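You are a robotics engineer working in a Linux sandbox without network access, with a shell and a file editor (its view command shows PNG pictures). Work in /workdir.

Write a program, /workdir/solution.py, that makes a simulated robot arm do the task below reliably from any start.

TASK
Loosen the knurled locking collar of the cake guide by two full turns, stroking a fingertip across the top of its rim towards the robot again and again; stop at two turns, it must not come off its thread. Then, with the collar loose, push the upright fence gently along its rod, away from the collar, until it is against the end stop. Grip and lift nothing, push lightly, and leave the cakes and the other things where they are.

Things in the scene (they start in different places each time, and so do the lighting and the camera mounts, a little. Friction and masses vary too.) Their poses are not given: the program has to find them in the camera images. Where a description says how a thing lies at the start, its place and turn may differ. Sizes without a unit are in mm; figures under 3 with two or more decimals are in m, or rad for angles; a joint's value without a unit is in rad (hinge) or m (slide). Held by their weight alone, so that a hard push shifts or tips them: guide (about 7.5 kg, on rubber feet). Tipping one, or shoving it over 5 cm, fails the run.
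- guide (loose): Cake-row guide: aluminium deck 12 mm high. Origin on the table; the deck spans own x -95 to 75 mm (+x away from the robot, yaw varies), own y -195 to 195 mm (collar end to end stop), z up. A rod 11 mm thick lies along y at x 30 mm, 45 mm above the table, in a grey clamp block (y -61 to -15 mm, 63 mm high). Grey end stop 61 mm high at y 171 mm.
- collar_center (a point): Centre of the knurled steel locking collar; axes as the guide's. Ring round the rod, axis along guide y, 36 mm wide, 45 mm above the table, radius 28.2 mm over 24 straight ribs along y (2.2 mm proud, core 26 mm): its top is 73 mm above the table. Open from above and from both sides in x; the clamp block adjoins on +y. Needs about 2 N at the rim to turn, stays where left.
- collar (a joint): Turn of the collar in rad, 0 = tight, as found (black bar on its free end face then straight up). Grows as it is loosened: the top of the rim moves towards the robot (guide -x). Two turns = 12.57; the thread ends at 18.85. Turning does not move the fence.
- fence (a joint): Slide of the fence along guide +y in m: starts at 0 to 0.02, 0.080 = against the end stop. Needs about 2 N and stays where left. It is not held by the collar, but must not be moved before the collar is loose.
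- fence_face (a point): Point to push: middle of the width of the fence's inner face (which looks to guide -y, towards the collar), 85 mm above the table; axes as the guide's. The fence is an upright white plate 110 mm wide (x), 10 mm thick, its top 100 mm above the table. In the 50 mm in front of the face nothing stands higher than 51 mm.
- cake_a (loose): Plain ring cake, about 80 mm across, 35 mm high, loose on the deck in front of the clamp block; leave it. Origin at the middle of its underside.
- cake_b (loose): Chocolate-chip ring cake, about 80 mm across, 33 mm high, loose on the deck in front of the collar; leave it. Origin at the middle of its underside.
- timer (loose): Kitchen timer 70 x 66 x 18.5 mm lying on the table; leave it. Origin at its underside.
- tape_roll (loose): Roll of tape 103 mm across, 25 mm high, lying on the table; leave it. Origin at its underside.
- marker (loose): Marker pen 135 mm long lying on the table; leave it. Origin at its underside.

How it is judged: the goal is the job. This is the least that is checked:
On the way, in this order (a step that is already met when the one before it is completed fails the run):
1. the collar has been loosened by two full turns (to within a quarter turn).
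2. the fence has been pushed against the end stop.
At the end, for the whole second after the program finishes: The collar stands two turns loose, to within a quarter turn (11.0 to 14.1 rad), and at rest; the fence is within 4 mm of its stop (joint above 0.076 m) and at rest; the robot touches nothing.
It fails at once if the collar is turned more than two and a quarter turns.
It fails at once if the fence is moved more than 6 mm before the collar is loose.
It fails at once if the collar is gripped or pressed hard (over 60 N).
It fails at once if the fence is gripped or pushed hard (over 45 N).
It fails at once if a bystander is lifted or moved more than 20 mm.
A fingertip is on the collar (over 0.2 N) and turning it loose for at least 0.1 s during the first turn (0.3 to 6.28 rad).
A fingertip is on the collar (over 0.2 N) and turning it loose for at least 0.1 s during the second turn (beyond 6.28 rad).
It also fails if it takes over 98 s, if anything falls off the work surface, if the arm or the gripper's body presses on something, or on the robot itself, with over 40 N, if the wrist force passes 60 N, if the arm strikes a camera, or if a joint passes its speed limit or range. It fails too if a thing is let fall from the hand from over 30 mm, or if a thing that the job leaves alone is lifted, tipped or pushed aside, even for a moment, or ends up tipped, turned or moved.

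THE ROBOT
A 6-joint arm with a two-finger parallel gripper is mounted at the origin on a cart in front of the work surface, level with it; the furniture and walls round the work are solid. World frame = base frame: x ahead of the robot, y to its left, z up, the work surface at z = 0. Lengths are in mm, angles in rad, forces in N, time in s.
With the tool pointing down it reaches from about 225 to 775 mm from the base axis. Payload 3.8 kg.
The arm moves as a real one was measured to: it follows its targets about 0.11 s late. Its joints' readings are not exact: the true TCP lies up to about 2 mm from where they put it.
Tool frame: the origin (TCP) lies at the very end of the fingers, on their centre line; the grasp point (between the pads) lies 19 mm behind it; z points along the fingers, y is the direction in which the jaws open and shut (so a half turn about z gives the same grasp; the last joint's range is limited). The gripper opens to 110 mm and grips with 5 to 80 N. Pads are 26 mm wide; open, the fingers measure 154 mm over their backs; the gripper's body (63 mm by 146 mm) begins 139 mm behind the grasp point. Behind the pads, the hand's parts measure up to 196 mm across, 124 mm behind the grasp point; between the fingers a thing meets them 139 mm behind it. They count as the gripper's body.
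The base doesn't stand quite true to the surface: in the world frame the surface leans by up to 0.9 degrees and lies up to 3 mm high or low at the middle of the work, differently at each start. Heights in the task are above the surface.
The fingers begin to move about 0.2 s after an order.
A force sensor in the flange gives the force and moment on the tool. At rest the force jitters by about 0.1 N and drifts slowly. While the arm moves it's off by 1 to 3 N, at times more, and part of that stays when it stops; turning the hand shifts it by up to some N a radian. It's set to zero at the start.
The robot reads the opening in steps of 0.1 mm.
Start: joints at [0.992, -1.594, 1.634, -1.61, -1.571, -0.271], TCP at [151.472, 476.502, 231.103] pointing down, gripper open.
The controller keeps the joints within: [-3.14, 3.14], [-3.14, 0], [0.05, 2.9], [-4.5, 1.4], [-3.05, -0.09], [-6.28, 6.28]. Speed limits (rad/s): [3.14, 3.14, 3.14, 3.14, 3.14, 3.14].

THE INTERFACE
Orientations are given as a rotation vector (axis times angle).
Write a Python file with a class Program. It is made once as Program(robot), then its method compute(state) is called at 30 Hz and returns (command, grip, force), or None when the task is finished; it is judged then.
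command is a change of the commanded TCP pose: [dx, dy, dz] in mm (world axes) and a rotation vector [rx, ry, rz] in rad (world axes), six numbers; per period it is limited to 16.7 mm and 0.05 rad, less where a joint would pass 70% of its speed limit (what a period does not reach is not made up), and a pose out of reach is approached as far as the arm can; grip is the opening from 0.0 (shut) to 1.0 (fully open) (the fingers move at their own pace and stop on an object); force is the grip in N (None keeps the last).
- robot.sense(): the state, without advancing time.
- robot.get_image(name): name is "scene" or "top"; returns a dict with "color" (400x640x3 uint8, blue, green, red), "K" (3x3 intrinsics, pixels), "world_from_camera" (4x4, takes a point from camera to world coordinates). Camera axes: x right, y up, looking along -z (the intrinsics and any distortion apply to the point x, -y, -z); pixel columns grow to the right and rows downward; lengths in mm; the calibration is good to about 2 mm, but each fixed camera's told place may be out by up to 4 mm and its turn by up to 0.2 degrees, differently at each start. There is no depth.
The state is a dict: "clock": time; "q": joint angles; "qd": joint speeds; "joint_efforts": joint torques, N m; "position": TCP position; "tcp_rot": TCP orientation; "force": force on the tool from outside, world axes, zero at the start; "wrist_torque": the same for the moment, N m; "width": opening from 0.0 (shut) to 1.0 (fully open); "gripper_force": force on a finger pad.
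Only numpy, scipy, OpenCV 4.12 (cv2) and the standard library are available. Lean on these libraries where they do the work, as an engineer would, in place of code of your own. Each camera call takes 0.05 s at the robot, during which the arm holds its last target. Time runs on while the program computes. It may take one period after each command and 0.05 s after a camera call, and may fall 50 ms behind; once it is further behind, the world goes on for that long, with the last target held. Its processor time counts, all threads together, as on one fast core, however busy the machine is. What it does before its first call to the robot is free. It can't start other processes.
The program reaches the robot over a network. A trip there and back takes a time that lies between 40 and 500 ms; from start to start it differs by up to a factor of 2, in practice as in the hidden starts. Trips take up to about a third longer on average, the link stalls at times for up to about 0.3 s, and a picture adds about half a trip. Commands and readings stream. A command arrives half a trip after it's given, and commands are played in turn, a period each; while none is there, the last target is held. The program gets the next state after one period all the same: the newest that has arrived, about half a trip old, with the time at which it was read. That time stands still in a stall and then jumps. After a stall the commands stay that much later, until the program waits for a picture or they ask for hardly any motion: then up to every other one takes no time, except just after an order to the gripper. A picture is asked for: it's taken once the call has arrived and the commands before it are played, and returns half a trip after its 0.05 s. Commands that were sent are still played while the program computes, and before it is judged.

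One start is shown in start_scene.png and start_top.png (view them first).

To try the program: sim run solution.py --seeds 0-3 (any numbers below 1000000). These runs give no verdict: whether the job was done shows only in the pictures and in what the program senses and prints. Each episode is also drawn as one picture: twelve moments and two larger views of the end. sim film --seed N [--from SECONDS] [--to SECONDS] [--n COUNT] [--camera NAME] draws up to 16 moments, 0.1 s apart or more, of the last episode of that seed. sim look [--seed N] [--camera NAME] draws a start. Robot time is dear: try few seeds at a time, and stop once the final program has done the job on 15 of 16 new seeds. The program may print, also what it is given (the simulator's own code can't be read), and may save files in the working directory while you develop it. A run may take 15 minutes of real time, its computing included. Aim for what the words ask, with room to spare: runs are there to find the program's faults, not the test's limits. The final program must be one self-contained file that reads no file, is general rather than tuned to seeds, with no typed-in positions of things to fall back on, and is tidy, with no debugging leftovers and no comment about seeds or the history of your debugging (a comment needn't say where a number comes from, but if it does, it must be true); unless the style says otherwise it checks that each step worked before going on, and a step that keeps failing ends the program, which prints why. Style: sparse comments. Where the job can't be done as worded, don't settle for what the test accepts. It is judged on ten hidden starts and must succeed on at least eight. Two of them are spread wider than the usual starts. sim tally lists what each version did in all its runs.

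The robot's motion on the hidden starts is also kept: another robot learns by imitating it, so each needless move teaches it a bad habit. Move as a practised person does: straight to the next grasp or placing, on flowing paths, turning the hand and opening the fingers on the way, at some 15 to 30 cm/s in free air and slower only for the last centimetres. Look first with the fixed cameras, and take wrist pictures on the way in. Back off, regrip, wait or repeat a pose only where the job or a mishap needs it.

View /workdir/start_scene.png

View /workdir/start_top.png

```bash
cd /workdir; ls -la; sim --help; sim run --help; sim look --help; sim film --help; nproc; python3 -V
```

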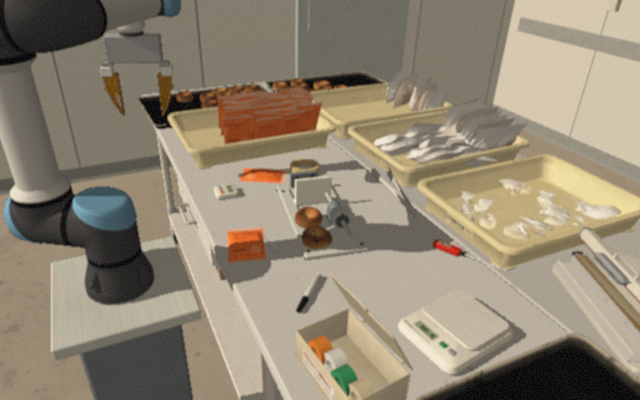

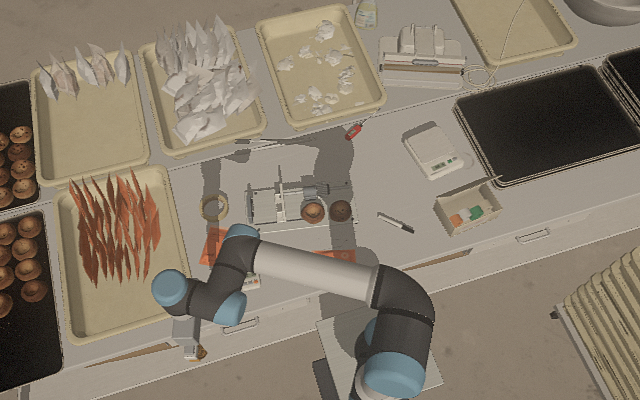

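```text
total 876
drwxr-xr-x  3 agent agent   4096 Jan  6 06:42 .
drwxr-xr-x 23 root  root    4096 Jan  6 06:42 ..
drwxr-xr-x  2 agent agent   4096 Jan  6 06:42 pics
-rw-r--r--  1 agent agent 432444 Jan  1  1970 start_scene.png
-rw-r--r--  1 agent agent 448974 Jan  1  1970 start_top.png
usage: sim [-h] {run,look,film,tally} ...

positional arguments:
  {run,look,film,tally}

options:
  -h, --help            show this help message and exit
usage: sim run [-h] [--seeds SEEDS] [--film] program

positional arguments:
  program

options:
  -h, --help     show this help message and exit
  --seeds SEEDS
  --film
usage: sim look [-h] [--seed SEED] [--camera CAMERA]

options:
  -h, --help       show this help message and exit
  --seed SEED
  --camera CAMERA
usage: sim film [-h] [--seed SEED] [--from START] [--to STOP] [--n N]
                [--camera CAMERA]

options:
  -h, --help       show this help message and exit
  --seed SEED
  --from START
  --to STOP
  --n N
  --camera CAMERA
4
Python 3.13.15
```

```bash
cd /workdir; ls pics; for s in 0 1 2; do sim look --seed $s; done; sim look --seed 0 --camera top; ls -la pics; python3 -c "
import cv2,numpy as np
a=cv2.imread('start_top.png')[140:260,220:380];b=cv2.imread('start_scene.png')[150:270,250:410]
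cv2.imwrite('z.png',np.vstack([cv2.resize(x,None,fx=6,fy=6,interpolation=cv2.INTER_CUBIC) for x in (a,b)]))"; pip list 2>/dev/null
```

View /workdir/z.png

```text
picture: /workdir/pics/look_1.png
picture: /workdir/pics/look_2.png
picture: /workdir/pics/look_3.png
picture: /workdir/pics/look_4.png
total 1752
drwxr-xr-x 2 agent agent   4096 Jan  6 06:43 .
drwxr-xr-x 3 agent agent   4096 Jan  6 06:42 ..
-rw-r--r-- 1 agent agent 433772 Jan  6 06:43 look_1.png
-rw-r--r-- 1 agent agent 439205 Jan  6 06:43 look_2.png
-rw-r--r-- 1 agent agent 445906 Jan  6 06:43 look_3.png
-rw-r--r-- 1 agent agent 462533 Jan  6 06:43 look_4.png
```

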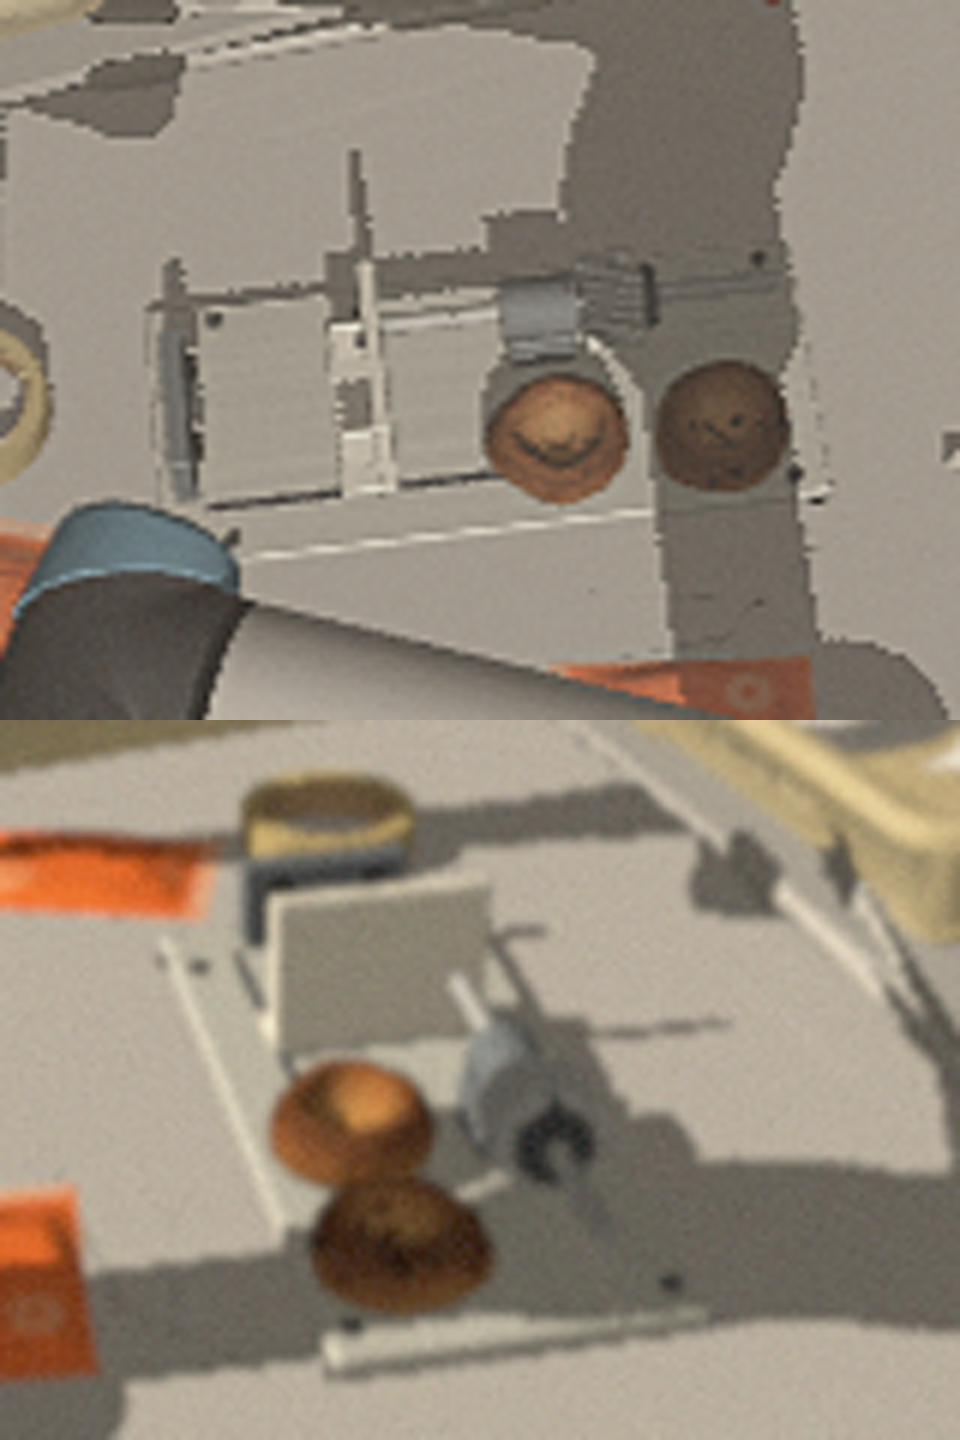

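```bash
cd /workdir; mkdir -p data; cat > cap.py <<'E'
import numpy as np, pickle, os, glob
class Program:
    def __init__(s, robot):
        s.r=robot
    def compute(s, st):
        d={'st':st}
        for n in ('top','scene'):
            d[n]=s.r.get_image(n); print(n, s.r.sense()['clock'])
        d['scene2']=s.r.get_image('scene'); d['top2']=s.r.get_image('top')
        k=len(glob.glob('data/c*.pkl'))
        pickle.dump(d,open('data/c%03d_%d.pkl'%(k,os.getpid()),'wb'))
        if k==0: print({n:{a:b for a,b in d[n].items() if a!='color'} for n in ('top','scene')}, st)
        return None
E
time sim run cap.py --seeds 0-3; ls data
```

```text
seed 0: ran (2.17 s)
  peaks (forces smoothed over 0.04 s; joint_speed as a share of its limit): {'wrist_N': 0.02, 'joint_speed': 0.0}
  printed:
    top 0.1667
    scene 0.3833
seed 1: ran (1.89 s)
  peaks (forces smoothed over 0.04 s; joint_speed as a share of its limit): {'wrist_N': 0.03, 'joint_speed': 0.0}
  printed:
    top 0.1167
    scene 0.25
    {'top': {'K': array([[523.032605  ,   0.        , 315.74148555],
           [  0.        , 523.032605  , 203.51592162],
           [  0.        ,   0.        ,   1.        ]]), 'world_from_camera': array([[-3.54411499e-01,  8.44073213e-01, -4.02408871e-01,
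            -2.16939685e+02],
           [-9.35076540e-01, -3.22181793e-01,  1.47752351e-01,
             2.97944919e+02],
           [-4.93500988e-03,  4.28648227e-01,  9.03457992e-01,
             1.67722079e+03],
           [ 0.00000000e+00,  0.00000000e+00,  0.00000000e+00,
             1.00000000e+00]])}, 'scene': {'K': array([[484.89594252,   0.        , 315.60210144],
           [  0.        , 484.89594252, 200.82490175],
           [  0.        ,   0.        ,   1.        ]]), 'world_from_camera': array([[ 8.91742340e-01,  2.45297332e-01, -3.80295698e-01,
             3.13398282e+01],
           [-4.52356734e-01,  4.59022640e-01, -7.64638215e-01,
            -9.69668323e+02],
           [-1.29993786e-02,  8.53889592e-01,  5.20291824e-01,
             7.68365333e+02],
           [ 0.00000000e+00,  0.00000000e+00,  0.00000000e+00,
             1.00000000e+00]])}} {'clock': 0.0, 'q': array([ 0.991704, -1.594296,  1.6338  , -1.610304, -1.5708  , -0.271296]), 'qd': array([-0.00022021,  0.00022394, -0.00083878, -0.00016302,  0.00150205,
            0.00086038]), 'joint_efforts': array([-3.51989123e-01, -2.31535623e+01, -2.45780862e+01, -2.84282681e+00,
           -1.50495488e-02,  1.38747787e-02]), 'position': array([151.47065824, 476.50377301, 231.10148226]), 'tcp_rot': array([-1.85465571e+00,  2.53571033e+00, -3.36589755e-06]), 'force': array([0., 0., 0.]), 'wrist_torque': array([0.00726127, 0.00484057, 0.00273613]), 'gripper_force': 0.0, 'width': 1.0005882352941176}
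seed 2: ran (2.16 s)
  peaks (forces smoothed over 0.04 s; joint_speed as a share of its limit): {'wrist_N': 0.03, 'joint_speed': 0.0}
  printed:
    top 0.2333
    scene 0.425
seed 3: ran (2.18 s)
  peaks (forces smoothed over 0.04 s; joint_speed as a share of its limit): {'wrist_N': 0.02, 'joint_speed': 0.0}
  printed:
    top 0.1667
    scene 0.3833
4 run
c000_944.pkl
c001_941.pkl
c002_945.pkl
c003_947.pkl

real	0m10.678s
user	0m0.032s
sys	0m0.010s
```

```bash
cd /workdir; rm data/*; cat > cap.py <<'E'
import numpy as np, pickle
class Program:
    def __init__(s, robot):
        s.r=robot
    def compute(s, st):
        d={'st':st}
        for n in ('top','scene'): d[n]=s.r.get_image(n)
        k='%d'%abs(d['top']['world_from_camera'][0,3]*1e5)
        pickle.dump(d,open('data/k%s.pkl'%k,'wb')); print('KEY',k)
E
sim run cap.py --seeds 0-23 | awk '/^seed/{s=$2+0} /KEY/{print "mv data/k"$2".pkl data/s"s".pkl"}' | sh; ls data
cat > mont.py <<'E'
import cv2,numpy as np,pickle
def proj(c,P):
    T=np.linalg.inv(c['world_from_camera']);p=(P@T[:3,:3].T+T[:3,3])*[1,-1,-1];p=p@c['K'].T;return p[...,:2]/p[...,2:]
for n in('top','scene'):
  for part in (0,1):
    t=[]
    for s in range(12*part,12*part+12):
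        c=pickle.load(open(f'data/s{s}.pkl','rb'))[n]
        u,v=proj(c,np.array([500,0,30.])).astype(int)
        t.append(cv2.putText(cv2.resize(c['color'][v-65:v+65,u-100:u+100],None,fx=2.5,fy=2.5,interpolation=cv2.INTER_CUBIC),str(s),(5,25),0,1,(0,0,255),2))
    cv2.imwrite(f'm_{n}{part}.png',np.vstack([np.hstack(t[i:i+3]) for i in range(0,12,3)]))
E
python3 mont.py
```

View /workdir/m_top0.png

View /workdir/m_scene0.png

```text
s0.pkl
s1.pkl
s10.pkl
s11.pkl
s12.pkl
s13.pkl
s14.pkl
s15.pkl
s16.pkl
s17.pkl
s18.pkl
s19.pkl
s2.pkl
s20.pkl
s21.pkl
s22.pkl
s23.pkl
s3.pkl
s4.pkl
s5.pkl
s6.pkl
s7.pkl
s8.pkl
s9.pkl
```

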